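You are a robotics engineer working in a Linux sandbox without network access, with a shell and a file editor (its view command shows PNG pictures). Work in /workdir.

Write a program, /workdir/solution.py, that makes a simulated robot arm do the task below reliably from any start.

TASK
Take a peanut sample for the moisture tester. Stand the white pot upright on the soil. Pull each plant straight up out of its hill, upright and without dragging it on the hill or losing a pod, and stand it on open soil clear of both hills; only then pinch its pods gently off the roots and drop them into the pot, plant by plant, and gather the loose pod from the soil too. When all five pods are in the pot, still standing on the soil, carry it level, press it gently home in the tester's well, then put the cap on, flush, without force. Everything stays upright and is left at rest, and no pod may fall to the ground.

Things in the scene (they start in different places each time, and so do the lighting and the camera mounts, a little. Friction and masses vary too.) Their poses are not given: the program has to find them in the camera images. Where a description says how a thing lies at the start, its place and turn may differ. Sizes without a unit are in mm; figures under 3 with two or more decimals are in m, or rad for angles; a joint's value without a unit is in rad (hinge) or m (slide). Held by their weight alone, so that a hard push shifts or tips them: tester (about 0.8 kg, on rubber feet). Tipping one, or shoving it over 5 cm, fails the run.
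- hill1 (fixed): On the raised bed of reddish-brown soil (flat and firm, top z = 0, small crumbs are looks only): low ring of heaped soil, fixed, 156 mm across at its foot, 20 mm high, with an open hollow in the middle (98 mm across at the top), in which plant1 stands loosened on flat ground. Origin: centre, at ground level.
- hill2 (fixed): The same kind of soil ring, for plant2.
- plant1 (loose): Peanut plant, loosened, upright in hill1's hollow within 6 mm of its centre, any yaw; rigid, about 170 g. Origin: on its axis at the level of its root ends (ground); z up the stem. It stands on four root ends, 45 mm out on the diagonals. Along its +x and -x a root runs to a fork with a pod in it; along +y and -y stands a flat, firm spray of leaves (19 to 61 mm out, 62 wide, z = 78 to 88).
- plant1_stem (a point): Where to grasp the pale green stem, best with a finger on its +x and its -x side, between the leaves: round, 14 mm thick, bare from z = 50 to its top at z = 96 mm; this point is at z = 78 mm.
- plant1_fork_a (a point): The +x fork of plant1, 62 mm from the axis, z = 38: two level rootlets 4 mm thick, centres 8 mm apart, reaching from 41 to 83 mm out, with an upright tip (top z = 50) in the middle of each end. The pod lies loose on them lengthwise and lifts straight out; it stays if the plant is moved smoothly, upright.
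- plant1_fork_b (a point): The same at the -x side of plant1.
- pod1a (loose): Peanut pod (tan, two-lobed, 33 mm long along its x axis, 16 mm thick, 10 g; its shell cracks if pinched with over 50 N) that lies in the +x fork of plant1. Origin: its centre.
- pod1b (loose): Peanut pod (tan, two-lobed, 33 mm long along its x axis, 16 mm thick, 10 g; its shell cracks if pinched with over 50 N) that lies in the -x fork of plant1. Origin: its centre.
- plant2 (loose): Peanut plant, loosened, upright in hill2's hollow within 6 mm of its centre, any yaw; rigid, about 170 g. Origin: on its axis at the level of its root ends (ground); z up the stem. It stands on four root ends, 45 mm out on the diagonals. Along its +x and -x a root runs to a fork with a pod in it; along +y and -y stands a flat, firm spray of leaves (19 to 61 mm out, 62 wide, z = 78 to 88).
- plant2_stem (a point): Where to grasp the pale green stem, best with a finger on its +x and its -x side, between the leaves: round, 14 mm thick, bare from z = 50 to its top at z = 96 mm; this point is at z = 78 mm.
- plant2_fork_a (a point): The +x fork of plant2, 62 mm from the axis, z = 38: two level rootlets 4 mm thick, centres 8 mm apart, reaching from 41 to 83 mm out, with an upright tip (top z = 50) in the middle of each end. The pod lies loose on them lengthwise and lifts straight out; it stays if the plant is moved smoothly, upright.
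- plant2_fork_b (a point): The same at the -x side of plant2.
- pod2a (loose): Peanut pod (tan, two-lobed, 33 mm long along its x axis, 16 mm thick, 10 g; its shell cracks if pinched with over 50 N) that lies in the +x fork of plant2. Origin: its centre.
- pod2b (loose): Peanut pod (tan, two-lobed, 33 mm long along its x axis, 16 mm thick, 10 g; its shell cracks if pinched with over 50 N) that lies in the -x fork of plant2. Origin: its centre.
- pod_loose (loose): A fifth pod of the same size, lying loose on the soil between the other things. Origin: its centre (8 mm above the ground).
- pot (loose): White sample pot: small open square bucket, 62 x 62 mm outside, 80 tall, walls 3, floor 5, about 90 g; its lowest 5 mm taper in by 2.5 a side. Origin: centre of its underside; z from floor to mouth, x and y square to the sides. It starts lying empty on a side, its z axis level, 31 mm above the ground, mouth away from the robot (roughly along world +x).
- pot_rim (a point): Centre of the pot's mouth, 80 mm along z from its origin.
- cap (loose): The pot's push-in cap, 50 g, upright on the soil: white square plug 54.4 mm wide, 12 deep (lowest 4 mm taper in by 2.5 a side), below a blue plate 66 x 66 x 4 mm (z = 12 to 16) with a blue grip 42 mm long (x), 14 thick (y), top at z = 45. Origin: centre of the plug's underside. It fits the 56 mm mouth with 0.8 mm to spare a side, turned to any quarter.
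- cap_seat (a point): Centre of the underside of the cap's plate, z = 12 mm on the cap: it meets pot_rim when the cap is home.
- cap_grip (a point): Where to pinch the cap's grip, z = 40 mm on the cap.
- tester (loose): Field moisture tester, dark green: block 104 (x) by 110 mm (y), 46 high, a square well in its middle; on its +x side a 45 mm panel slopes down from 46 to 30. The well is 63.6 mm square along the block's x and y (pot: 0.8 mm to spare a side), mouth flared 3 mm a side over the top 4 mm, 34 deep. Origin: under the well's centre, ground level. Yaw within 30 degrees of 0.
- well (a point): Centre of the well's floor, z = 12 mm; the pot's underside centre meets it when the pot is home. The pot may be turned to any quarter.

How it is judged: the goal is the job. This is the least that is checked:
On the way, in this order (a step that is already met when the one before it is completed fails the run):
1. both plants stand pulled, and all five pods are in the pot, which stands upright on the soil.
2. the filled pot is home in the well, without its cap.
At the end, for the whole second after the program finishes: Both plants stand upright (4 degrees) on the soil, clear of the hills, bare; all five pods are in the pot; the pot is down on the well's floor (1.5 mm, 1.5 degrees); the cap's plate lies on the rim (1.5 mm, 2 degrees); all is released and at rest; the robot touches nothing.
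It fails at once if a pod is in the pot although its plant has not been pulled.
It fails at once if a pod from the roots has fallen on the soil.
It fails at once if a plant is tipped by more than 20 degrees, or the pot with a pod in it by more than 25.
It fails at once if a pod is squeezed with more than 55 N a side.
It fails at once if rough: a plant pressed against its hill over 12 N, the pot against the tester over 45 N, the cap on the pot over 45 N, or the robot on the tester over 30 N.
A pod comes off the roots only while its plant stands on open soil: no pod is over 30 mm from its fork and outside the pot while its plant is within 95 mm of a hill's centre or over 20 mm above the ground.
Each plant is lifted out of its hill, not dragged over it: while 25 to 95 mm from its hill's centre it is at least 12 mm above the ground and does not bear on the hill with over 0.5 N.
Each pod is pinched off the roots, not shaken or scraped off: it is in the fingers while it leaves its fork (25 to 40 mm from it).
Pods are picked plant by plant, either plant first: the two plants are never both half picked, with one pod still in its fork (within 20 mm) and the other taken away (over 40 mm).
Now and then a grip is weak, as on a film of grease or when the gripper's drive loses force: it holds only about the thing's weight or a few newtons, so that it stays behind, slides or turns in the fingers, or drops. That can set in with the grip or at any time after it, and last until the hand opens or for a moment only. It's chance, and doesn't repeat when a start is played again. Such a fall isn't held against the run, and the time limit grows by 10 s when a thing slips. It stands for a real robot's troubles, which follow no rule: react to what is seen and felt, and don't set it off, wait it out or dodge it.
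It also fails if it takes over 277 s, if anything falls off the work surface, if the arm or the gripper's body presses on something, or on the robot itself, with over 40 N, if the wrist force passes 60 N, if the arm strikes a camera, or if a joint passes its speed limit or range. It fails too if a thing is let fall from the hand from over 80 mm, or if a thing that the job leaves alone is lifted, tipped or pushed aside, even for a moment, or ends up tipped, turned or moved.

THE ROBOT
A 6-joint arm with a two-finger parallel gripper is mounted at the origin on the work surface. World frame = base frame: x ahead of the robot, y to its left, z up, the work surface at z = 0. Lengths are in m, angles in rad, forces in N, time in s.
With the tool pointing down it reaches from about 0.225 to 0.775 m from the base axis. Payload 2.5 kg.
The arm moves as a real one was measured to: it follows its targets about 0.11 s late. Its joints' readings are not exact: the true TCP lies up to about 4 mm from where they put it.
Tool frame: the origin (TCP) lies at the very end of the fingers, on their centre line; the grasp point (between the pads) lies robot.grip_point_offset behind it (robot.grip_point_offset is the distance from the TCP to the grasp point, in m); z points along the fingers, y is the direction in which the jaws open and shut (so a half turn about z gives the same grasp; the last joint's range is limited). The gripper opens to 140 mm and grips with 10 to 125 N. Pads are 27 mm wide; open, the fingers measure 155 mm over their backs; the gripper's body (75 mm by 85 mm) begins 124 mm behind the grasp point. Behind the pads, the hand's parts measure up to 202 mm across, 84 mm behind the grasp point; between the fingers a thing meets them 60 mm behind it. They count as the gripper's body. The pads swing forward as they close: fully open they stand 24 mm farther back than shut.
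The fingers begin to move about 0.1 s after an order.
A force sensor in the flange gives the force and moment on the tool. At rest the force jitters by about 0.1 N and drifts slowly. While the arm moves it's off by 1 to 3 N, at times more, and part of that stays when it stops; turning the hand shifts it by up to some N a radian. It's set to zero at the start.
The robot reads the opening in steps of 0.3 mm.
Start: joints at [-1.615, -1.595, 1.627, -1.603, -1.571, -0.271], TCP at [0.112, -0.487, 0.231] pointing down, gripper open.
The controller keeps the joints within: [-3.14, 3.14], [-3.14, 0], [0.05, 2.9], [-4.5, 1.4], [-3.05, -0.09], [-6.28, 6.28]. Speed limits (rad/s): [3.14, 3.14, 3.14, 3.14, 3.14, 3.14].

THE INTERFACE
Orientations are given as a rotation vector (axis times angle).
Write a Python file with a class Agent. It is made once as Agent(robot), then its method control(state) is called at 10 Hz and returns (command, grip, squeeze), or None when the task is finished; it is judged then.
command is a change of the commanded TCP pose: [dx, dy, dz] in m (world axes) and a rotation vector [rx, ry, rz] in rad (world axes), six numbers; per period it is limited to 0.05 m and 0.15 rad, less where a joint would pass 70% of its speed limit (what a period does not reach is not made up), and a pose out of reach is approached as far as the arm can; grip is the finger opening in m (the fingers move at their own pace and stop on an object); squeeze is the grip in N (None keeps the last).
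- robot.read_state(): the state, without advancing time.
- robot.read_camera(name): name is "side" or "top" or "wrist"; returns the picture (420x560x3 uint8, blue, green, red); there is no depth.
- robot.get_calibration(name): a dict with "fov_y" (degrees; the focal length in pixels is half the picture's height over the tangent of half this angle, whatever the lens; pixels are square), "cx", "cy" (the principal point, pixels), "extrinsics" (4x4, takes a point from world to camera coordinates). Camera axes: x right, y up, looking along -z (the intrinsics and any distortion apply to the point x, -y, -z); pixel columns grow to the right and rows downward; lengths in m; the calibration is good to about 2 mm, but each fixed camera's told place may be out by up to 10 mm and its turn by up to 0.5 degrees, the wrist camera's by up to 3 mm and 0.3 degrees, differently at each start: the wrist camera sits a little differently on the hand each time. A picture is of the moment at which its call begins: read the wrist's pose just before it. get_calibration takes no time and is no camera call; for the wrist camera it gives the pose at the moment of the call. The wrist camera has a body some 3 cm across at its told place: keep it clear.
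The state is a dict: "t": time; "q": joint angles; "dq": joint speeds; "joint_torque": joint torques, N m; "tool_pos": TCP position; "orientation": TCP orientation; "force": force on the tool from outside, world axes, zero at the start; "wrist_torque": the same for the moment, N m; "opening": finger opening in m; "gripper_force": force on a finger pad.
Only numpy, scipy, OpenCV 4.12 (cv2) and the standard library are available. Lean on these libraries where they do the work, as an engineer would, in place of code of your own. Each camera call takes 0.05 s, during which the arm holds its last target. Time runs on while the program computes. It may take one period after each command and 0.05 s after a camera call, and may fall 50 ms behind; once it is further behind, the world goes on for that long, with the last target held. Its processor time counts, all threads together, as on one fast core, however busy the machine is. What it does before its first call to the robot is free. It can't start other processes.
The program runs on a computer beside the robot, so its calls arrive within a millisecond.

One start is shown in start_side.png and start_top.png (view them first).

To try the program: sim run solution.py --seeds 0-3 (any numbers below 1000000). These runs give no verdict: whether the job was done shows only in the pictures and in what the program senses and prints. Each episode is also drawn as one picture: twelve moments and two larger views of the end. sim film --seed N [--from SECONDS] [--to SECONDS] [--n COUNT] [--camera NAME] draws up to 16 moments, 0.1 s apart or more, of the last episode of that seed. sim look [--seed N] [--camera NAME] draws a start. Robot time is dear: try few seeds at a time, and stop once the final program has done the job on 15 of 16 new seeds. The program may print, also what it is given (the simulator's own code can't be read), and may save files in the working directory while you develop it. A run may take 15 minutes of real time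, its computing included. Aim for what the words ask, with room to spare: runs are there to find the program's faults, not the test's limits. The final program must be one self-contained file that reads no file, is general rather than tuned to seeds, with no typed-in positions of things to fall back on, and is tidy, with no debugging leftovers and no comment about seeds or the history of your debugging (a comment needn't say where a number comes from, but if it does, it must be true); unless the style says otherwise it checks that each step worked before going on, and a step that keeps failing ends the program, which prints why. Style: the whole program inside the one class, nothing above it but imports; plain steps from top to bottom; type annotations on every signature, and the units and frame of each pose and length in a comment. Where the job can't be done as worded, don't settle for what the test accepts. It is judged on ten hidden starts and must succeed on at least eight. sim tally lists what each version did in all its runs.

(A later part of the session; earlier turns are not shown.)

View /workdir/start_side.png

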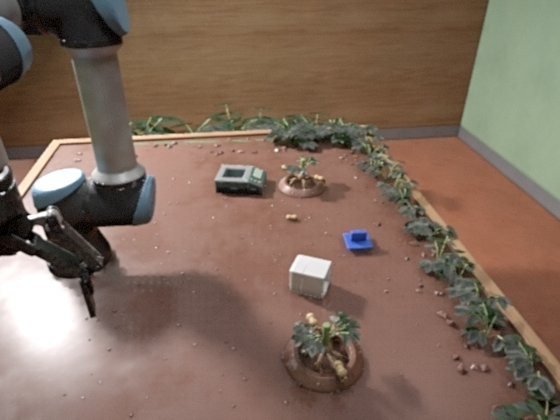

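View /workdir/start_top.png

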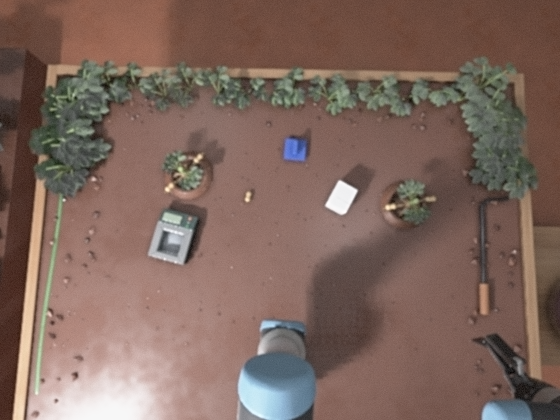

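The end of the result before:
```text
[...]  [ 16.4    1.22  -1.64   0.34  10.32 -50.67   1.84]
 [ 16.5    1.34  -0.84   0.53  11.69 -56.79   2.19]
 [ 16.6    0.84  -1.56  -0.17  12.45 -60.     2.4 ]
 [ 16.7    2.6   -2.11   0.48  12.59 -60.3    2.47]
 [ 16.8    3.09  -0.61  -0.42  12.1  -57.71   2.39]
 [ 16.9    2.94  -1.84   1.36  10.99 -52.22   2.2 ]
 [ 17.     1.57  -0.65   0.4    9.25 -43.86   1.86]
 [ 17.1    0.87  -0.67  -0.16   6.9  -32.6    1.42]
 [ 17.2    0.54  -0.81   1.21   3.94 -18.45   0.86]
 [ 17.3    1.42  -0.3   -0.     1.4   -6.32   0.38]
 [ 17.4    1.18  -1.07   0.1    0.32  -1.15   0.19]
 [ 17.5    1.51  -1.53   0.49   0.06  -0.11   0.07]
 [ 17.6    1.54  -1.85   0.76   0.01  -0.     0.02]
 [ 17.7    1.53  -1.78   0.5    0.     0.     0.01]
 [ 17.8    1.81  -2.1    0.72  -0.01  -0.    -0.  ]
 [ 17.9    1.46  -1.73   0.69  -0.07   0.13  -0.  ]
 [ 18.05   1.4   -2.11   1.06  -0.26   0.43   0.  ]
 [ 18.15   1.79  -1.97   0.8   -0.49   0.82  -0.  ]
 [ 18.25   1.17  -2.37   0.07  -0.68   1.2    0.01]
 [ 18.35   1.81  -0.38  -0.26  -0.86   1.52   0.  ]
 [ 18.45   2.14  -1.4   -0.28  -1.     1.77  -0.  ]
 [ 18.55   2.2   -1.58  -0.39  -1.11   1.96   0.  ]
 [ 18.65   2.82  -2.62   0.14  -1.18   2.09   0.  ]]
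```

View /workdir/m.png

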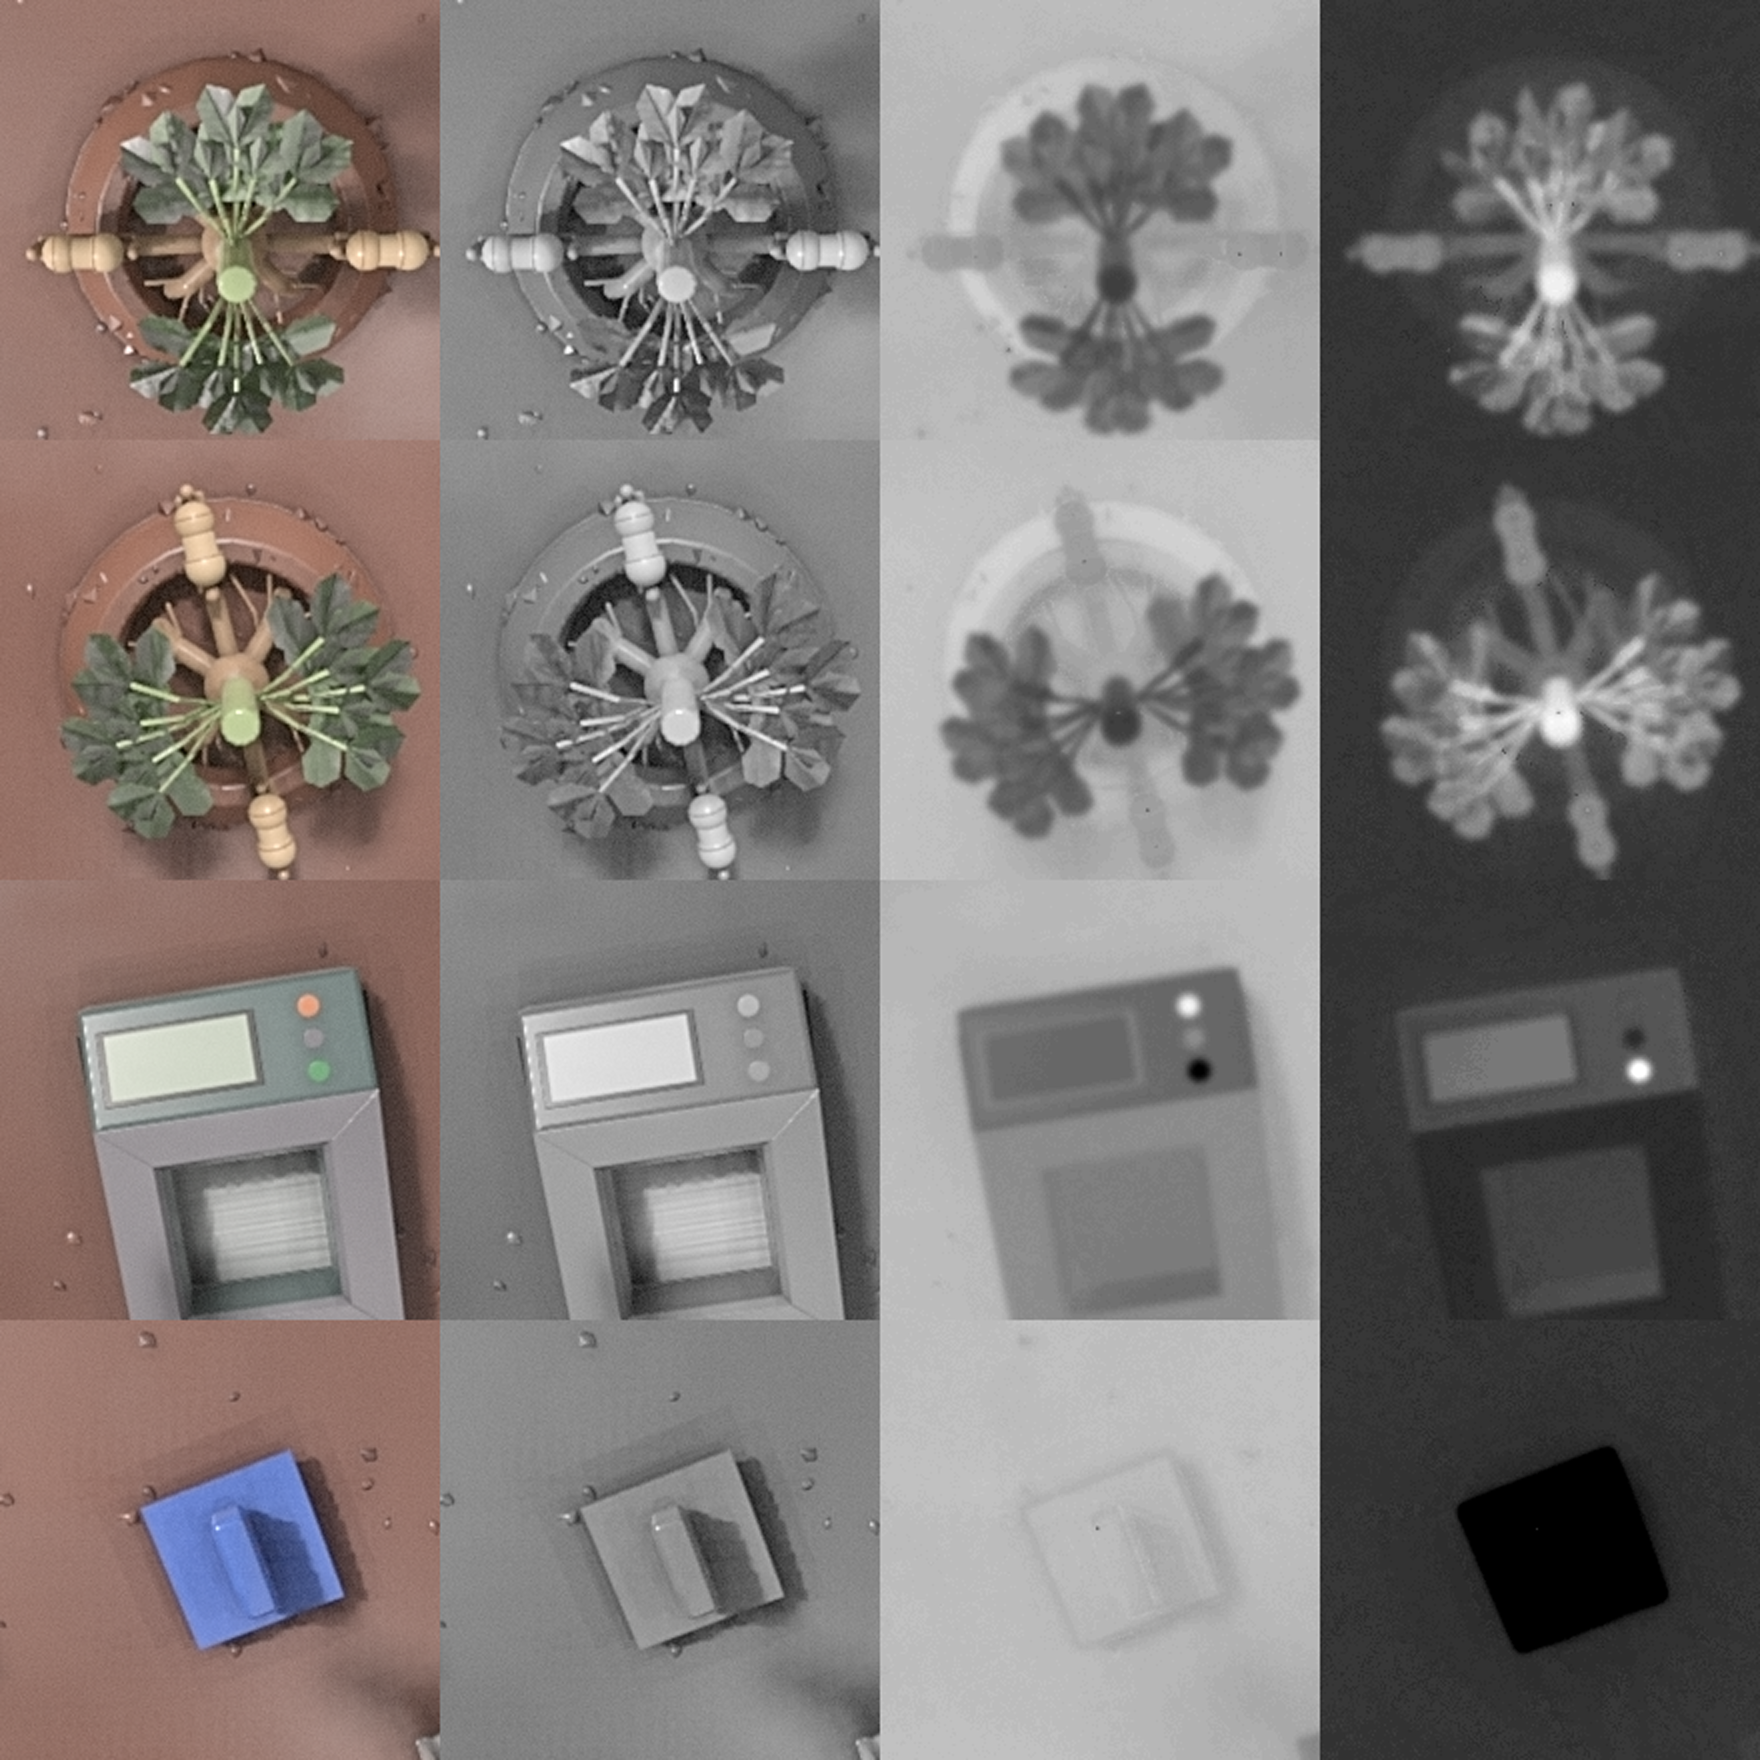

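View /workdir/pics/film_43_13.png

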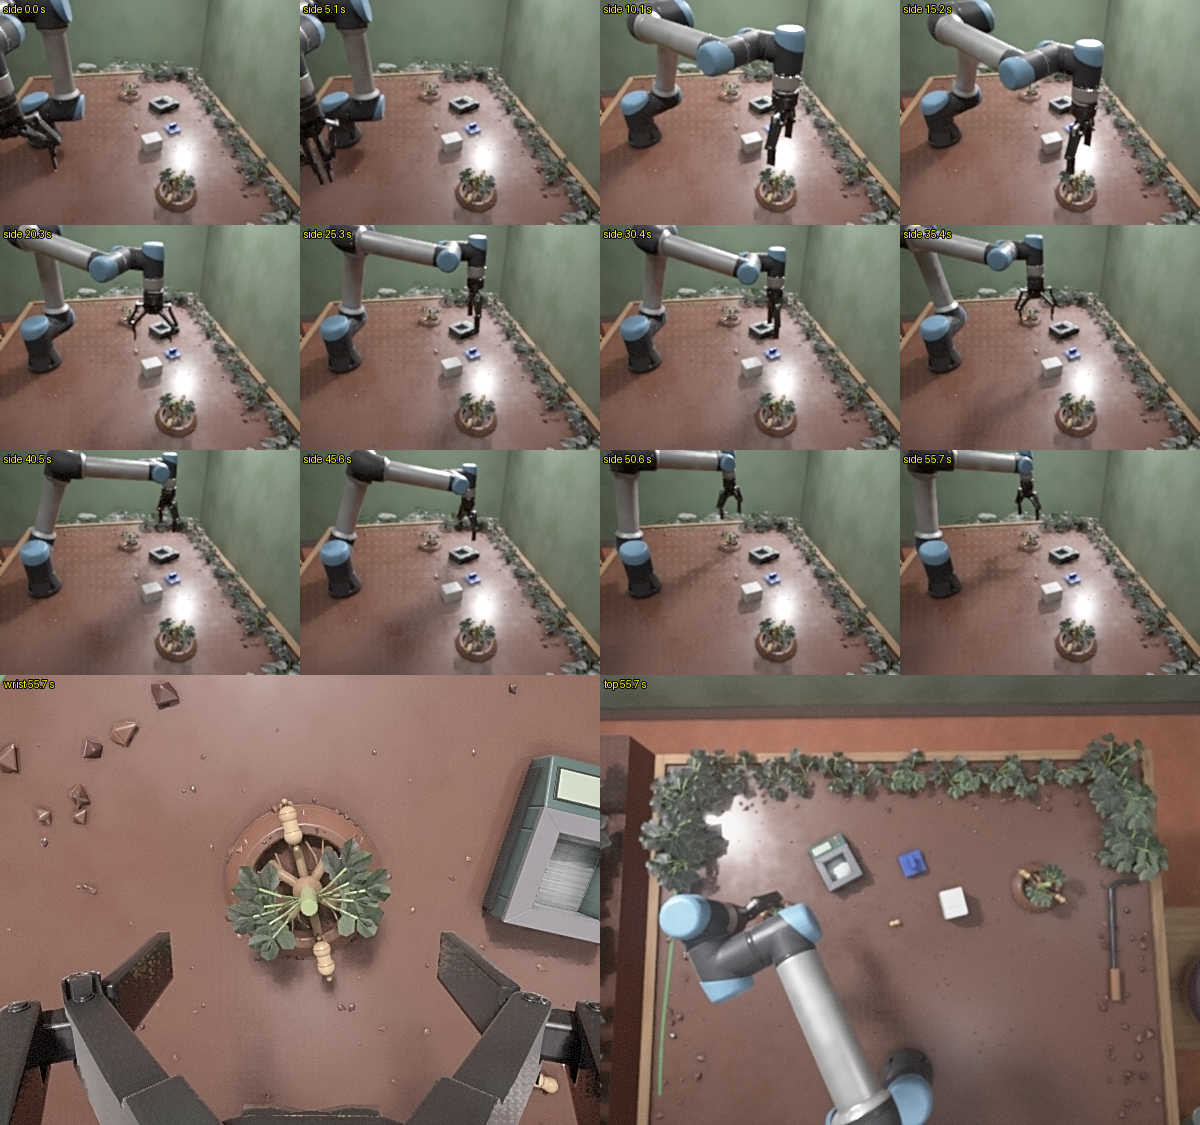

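```bash
cd /workdir; cat > proto.py <<'E'
import numpy as np, cv2, pickle, sys, time
from types import SimpleNamespace as NS
from scipy.spatial.transform import Rotation as R
from scipy.optimize import least_squares
np.set_printoptions(precision=2,suppress=True,linewidth=200)
def TF(p,rv=(0,0,0)):
    T=np.eye(4);T[:3,:3]=R.from_rotvec(rv).as_matrix();T[:3,3]=p;return T
def ap(T,p): return p@T[:3,:3].T+T[:3,3]
def mk(d,fix=np.eye(4)):
    n,st,c,img=d;tool=TF(st['tool_pos'],st['orientation'])
    cam=np.diag([1,-1,-1,1])@c['extrinsics']@tool@fix@np.linalg.inv(tool)
    return NS(img=img,lab=cv2.cvtColor(img.astype('f4')/255,cv2.COLOR_BGR2Lab),cam=cam,f=210/np.tan(np.radians(c['fov_y'])/2),c=np.array([c['cx'],c['cy']]),tool=tool,opening=st['opening'])
def proj(v,p):
    q=ap(v.cam,p);return v.c+v.f*q[...,:2]/q[...,2:]
def swing(o): return .1*(.9988-np.sqrt(1-(o/.2-.049)**2))
def seg(a,b,n=10):
    u=np.linspace(.12,.88,n)[:,None];a=np.array(a);b=np.array(b);return np.hstack([a+u*(b-a),np.tile((b-a)/np.linalg.norm(b-a),(n,1))])
def pads(v,T):
    o=v.opening/2;z=-swing(v.opening);w=.0135;out=[]
    for s in(-1,1):
        out+=[seg((w,s*o,z),(w,s*(o+.0075),z),5),seg((w,s*(o+.0075),z),(w,s*(o+.0075),z-.03)),seg((w,s*o,z),(-w,s*o,z))]
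        if o>.04: out+=[seg((-w,s*o,z),(-w,s*o,z-.03))]
    return np.vstack(out)
def sq(hx,hy,z): return np.array([[hx,hy,z],[-hx,hy,z],[-hx,-hy,z],[hx,-hy,z]])
def loop(V,n=12): return np.vstack([seg(V[i-1],V[i],max(2,int(np.linalg.norm(V[i]-V[i-1])/.004))) for i in range(len(V))])
def hull(v,T,V): return loop(V[cv2.convexHull(proj(v,ap(T,V)).astype('f4'),returnPoints=False)[:,0]])
cap=lambda v,T:hull(v,T,np.vstack([sq(.033,.033,.012),sq(.033,.033,.016)]))
pot=lambda v,T:hull(v,T,np.vstack([sq(.0285,.0285,0),sq(.031,.031,.005),sq(.031,.031,.08)]))
tester=lambda v,T:np.vstack([loop(sq(.052,.055,.046)),loop(sq(.0348,.0348,.046))])
well=lambda v,T:loop(sq(.0348,.0348,.046))
top=lambda v,T:loop(sq(.052,.055,.046))
def fit(vs,Ts,model,sig,w,spans=(6,3,2),show=None):
    x=np.zeros(6);sig=np.array(sig);w=np.array(w,'f4')
    for span in spans:
        obs=[];D=TF(x[:3],x[3:]);k=np.arange(-span-1,span+1.1,.5)
        for v,T in zip(vs,Ts):
            M=model(v,T@D);P=ap(T@D,M[:,:3]);p=proj(v,P);t=proj(v,ap(T@D,M[:,:3]+1e-3*M[:,3:]))-p;t/=np.linalg.norm(t,axis=1)[:,None];n=t[:,::-1]*[1,-1]
            S=0
            for a in(-1,0,1):
                g=(p[:,None]+k[None,:,None]*n[:,None]+a*t[:,None]).astype('f4');S=S+cv2.remap(v.lab,g,None,cv2.INTER_CUBIC)/3
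            G=np.linalg.norm((S[:,2:]-S[:,:-2])*w,axis=2);i=(G*(1-.3*(k[1:-1]/span)**2))[:,1:-1].argmax(1)+1;r=np.arange(len(i))
            a,b,c=G[r,i-1],G[r,i],G[r,i+1];off=k[i+1]+.5*np.clip((a-c)/(2*np.minimum(a-2*b+c,-1e-6)),-.5,.5)
            obs.append((v,T,M[:,:3],p+off[:,None]*n,n,b>2))
        def res(y):
            D=TF((y*sig)[:3],(y*sig)[3:]);return np.r_[np.concatenate([((proj(v,ap(T@D,M))-e)*n).sum(1)*ok for v,T,M,e,n,ok in obs]),.3*y]
        s=least_squares(res,x/sig,loss='soft_l1' if span>2 else 'cauchy',f_scale=.4,max_nfev=12);x=s.x*sig
    if show is not None:
        for v,T,M,e,n,ok in obs:
            im=cv2.resize(v.img,None,fx=3,fy=3,interpolation=cv2.INTER_CUBIC);q=proj(v,ap(T@TF(x[:3],x[3:]),M))
            for a,b in zip(q,e): cv2.circle(im,tuple(np.int32((b+.5)*3)),1,(0,0,255),-1);cv2.circle(im,tuple(np.int32((a+.5)*3)),1,(0,255,0),-1)
            c=np.int32(q.mean(0)*3);show.append(cv2.getRectSubPix(im,(900 if model is pads else 450,450),(int(c[0]),int(c[1]))))
    return x,np.mean(np.abs(s.fun[:-6])<.6),np.median(np.abs(s.fun[:-6]))
def coarse(v,score,z,ctr,hx,hy,yaws):
    g=np.arange(-.13,.13,.002);X,Y=np.meshgrid(g,g);m=cv2.remap(score,proj(v,np.stack([X+ctr[0],Y+ctr[1],X*0+z],-1)).astype('f4'),None,1);b=[]
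    for a in yaws:
        x,y=X[20:-20,20:-20],Y[20:-20,20:-20];u=x*np.cos(a)+y*np.sin(a);w=y*np.cos(a)-x*np.sin(a)
        r=cv2.matchTemplate(m,((abs(u)<hx)&(abs(w)<hy)).astype('f4'),cv2.TM_CCOEFF_NORMED);_,s,_,l=cv2.minMaxLoc(r);b.append((s,ctr[0]+(l[0]-20)*.002,ctr[1]+(l[1]-20)*.002,a))
    return max(b)[1:]
if __name__=='__main__':
  for f in('d/w11670462.pkl','d/w11898583.pkl'):
    D={d[0]:d for d in pickle.load(open(f,'rb'))[0]};sh=[];s2=[]
    sg=[.003]*3+[.003]*3
    for ns in (['g0.14'],['g0.1'],['g0.062'],['g0.03'],['cap0'],['te1'],['pot1'],['g0.14','g0.1','g0.03']):
        vs=[mk(D[n]) for n in ns];t=time.time();x,q,m=fit(vs,[v.tool for v in vs],pads,sg,(1,1,1),(8,4,2,2),sh if len(ns)>1 else None);print(ns,x*1e3,q,m,time.time()-t)
    for fix in(np.eye(4),TF(x[:3],x[3:])):
      for nm,model,w in(('cap',cap,(.3,0,1)),('pot',pot,(1,1,1)),('te',well,(1,1,1)),('te',top,(1,2,1))):
        vs=[mk(D[f'{nm}{k}'],fix) for k in range(3)];v=vs[0];ctr=v.tool[:2,3];L,a,b=cv2.split(v.lab)
        if nm=='cap': x_,y_,a_=coarse(v,-b,.016,ctr,.033,.033,np.arange(0,1.57,.05));T=TF((x_,y_,0),(0,0,a_))
        if nm=='pot': x_,y_,a_=coarse(v,L-2*a,.062,ctr,.04,.031,np.arange(-1.5,1.5,.05));T=TF((x_,y_,.031),(0,0,a_))@TF((-.04,0,0),(0,np.pi/2,0))
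        if nm=='te': x_,y_,a_=coarse(v,-a,.046,ctr,.0745,.055,np.arange(-.6,.6,.05));T=TF((x_,y_,0),(0,0,a_))@TF((-.0225,0,0))
        sig=[.01,.01,.004,1e-6,1e-6,.1] if nm!='pot' else [.004,.01,.01,.1,1e-6,1e-6]
        for vv in([vs[0]],[vs[1]],[vs[2]],vs):
            x,q,m=fit(vv,[T]*len(vv),model,sig,w,(6,3,2,2),s2 if len(vv)==3 and fix[0,3] else None);U=T@TF(x[:3],x[3:]);print(nm,len(vv),U[:3,3]*1e3,round(np.degrees(np.arctan2(U[1,1],U[0,1])),2),round(q,2),round(m,2))
      print()
    cv2.imwrite('m.png',np.vstack([np.hstack(sh[::2]),*[np.hstack(s2[i::3]) for i in range(3)]]))
E
python3 proto.py
```

View /workdir/m.png

```text
['g0.14'] [ 2.61  0.08 -0.62  0.79 12.07 -1.98] 0.5714285714285714 0.35139214653229167 0.10515666007995605
['g0.1'] [ 2.48  0.   -1.17 -1.47  1.25  1.58] 0.5428571428571428 0.369512389526168 0.08130145072937012
['g0.062'] [ 1.93 -0.38  1.93 18.72 33.62  3.75] 0.92 0.09236216625996838 0.051877737045288086
['g0.03'] [ 1.04  0.08  3.84  1.15  1.05 -0.46] 0.76 0.10958353054711965 0.0688486099243164
['cap0'] [ 2.72 -0.14 -1.46 -0.16 -9.07  7.11] 0.6857142857142857 0.2735177374652643 0.10446763038635254
['te1'] [ 2.38 -0.33 -1.02  1.42  1.11 -0.06] 0.45714285714285713 0.6756323032240296 0.09199881553649902
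['pot1'] [  3.01   0.03  -0.55  -0.53   1.12 -11.6 ] 0.44285714285714284 0.7725721643389647 0.10524559020996094
['g0.14', 'g0.1', 'g0.03'] [ 2.37 -0.01 -0.7   1.21 15.1   0.38] 0.5526315789473685 0.5169819601962475 0.2516019344329834
cap 1 [631.44  13.31   3.79] 165.16 0.93 0.09
cap 1 [627.59  16.47   3.04] 165.21 0.94 0.07
cap 1 [631.47  13.24   1.93] 165.22 0.94 0.09
cap 3 [631.14  13.41   0.8 ] 165.09 0.63 0.33
pot 1 [ 415.06 -170.55   29.94] 47.67 0.9 0.21
pot 1 [ 413.6  -167.08   31.  ] 47.66 1.0 0.07
pot 1 [ 414.95 -170.64   28.98] 47.85 0.92 0.2
pot 3 [ 414.68 -170.32   27.53] 48.01 0.64 0.32
te 1 [606.32 198.43 -24.51] 118.91 0.91 0.3
te 1 [609.27 194.94 -22.71] 118.77 0.81 0.14
te 1 [604.99 198.68 -25.81] 118.77 0.78 0.1
te 3 [607.48 198.68 -20.53] 118.82 0.71 0.38
te 1 [611.23 198.22  -2.44] 118.66 0.99 0.07
te 1 [607.62 199.72  -2.53] 118.74 1.0 0.07
te 1 [611.37 198.21  -2.77] 118.68 0.99 0.1
te 3 [611.02 198.13  -3.23] 118.68 0.73 0.22

cap 1 [626.89  13.03   2.93] 165.14 0.96 0.11
cap 1 [627.85  11.99   2.68] 165.25 0.94 0.07
cap 1 [627.68  13.04   1.3 ] 165.22 0.94 0.09
cap 3 [627.78  12.82   4.57] 165.12 0.67 0.41
pot 1 [ 410.73 -168.63   27.39] 47.94 0.76 0.22
pot 1 [ 411.73 -171.28   29.06] 47.82 1.0 0.14
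pot 1 [ 411.64 -169.21   27.76] 47.95 0.81 0.3
pot 3 [ 412.68 -168.96   30.79] 46.12 0.44 0.74
te 1 [602.38 196.9  -23.91] 118.87 0.96 0.24
te 1 [609.41 193.21 -24.21] 118.78 1.0 0.08
te 1 [601.86 196.1  -17.14] 118.62 0.68 0.19
te 3 [607.97 197.06  -2.82] 118.51 0.63 0.44
te 1 [607.48 196.82  -2.  ] 118.68 0.99 0.17
te 1 [609.13 195.84  -2.81] 118.7 1.0 0.14
te 1 [608.35 197.11  -2.38] 118.66 0.99 0.26
te 3 [608.41 197.12  -2.18] 118.56 0.66 0.38

['g0.14'] [ 0.63  1.06 -3.01  0.71 15.87 -2.66] 0.5857142857142857 0.33593483901241195 0.053997039794921875
['g0.1'] [ 1.35  0.97 -3.43 -0.29 54.82  0.67] 0.6428571428571429 0.2778524187227477 0.05127382278442383
['g0.062'] [-0.18  0.65 -1.07  7.97 22.97 -0.15] 0.82 0.09709576810981035 0.04947805404663086
['g0.03'] [-0.54  0.91 -0.1   1.36  2.07 -2.45] 0.96 0.1797684256640482 0.08630132675170898
['cap0'] [ 1.09  0.89 -3.6  -0.5  -3.45  2.69] 0.6142857142857143 0.3824606494569418 0.10348200798034668
['te1'] [ 0.17  0.58 -3.21  1.13  1.01 -0.11] 0.4142857142857143 1.1059614714655892 0.08502674102783203
['pot1'] [-0.11  0.91 -2.22  1.95  2.06  0.65] 0.5714285714285714 0.37367706058764993 0.07409024238586426
['g0.14', 'g0.1', 'g0.03'] [ 0.39  0.97 -3.05  3.74 14.4  -0.31] 0.6263157894736842 0.4297818726225353 0.1351017951965332
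cap 1 [624.99 -23.47   5.08] 109.97 0.94 0.08
cap 1 [624.39 -20.67   4.7 ] 110.16 0.96 0.1
cap 1 [624.83 -23.47   3.49] 110.04 0.96 0.1
cap 3 [624.96 -23.37   3.98] 110.03 0.79 0.22
pot 1 [ 458.64 -151.79   32.86] 103.5 1.0 0.11
pot 1 [ 459.16 -149.58   33.44] 103.73 1.0 0.11
pot 1 [ 458.53 -151.67   31.83] 103.5 1.0 0.13
pot 3 [ 458.44 -151.42   31.65] 103.27 0.67 0.24
te 1 [601.86 197.18 -26.44] 117.95 0.75 0.14
te 1 [608.   196.39 -22.34] 118.04 1.0 0.07
te 1 [601.17 197.3  -24.76] 117.98 0.75 0.2
te 3 [607.16 198.71 -13.65] 117.87 0.61 0.45
te 1 [608.69 197.64  -0.53] 117.9 1.0 0.07
te 1 [608.14 199.76   0.1 ] 118.05 1.0 0.13
te 1 [608.66 197.68  -0.75] 117.86 1.0 0.06
te 3 [608.77 197.76  -0.57] 117.88 0.84 0.15

cap 1 [622.6  -22.98   2.43] 109.98 0.94 0.1
cap 1 [623.91 -23.05   2.05] 110.14 0.96 0.09
cap 1 [623.14 -22.81   0.85] 109.97 0.96 0.09
cap 3 [623.58 -22.79   3.04] 109.97 0.79 0.26
pot 1 [ 456.63 -150.89   29.28] 103.65 0.98 0.17
pot 1 [ 458.07 -151.65   29.29] 103.57 1.0 0.13
pot 1 [ 457.29 -150.77   28.55] 103.57 0.89 0.22
pot 3 [ 457.89 -151.24   31.26] 103.98 0.66 0.39
te 1 [600.22 196.9  -26.47] 117.87 0.75 0.1
te 1 [608.39 194.09 -25.02] 117.96 1.0 0.09
te 1 [600.36 197.45 -24.63] 117.91 0.74 0.16
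te 3 [607.11 198.55 -11.06] 117.96 0.5 0.59
te 1 [606.72 197.54  -2.18] 117.86 1.0 0.19
te 1 [608.39 197.63  -2.68] 117.95 0.99 0.25
te 1 [607.36 198.    -2.41] 117.8 1.0 0.23
te 3 [607.92 197.92  -1.26] 117.78 0.62 0.24
```

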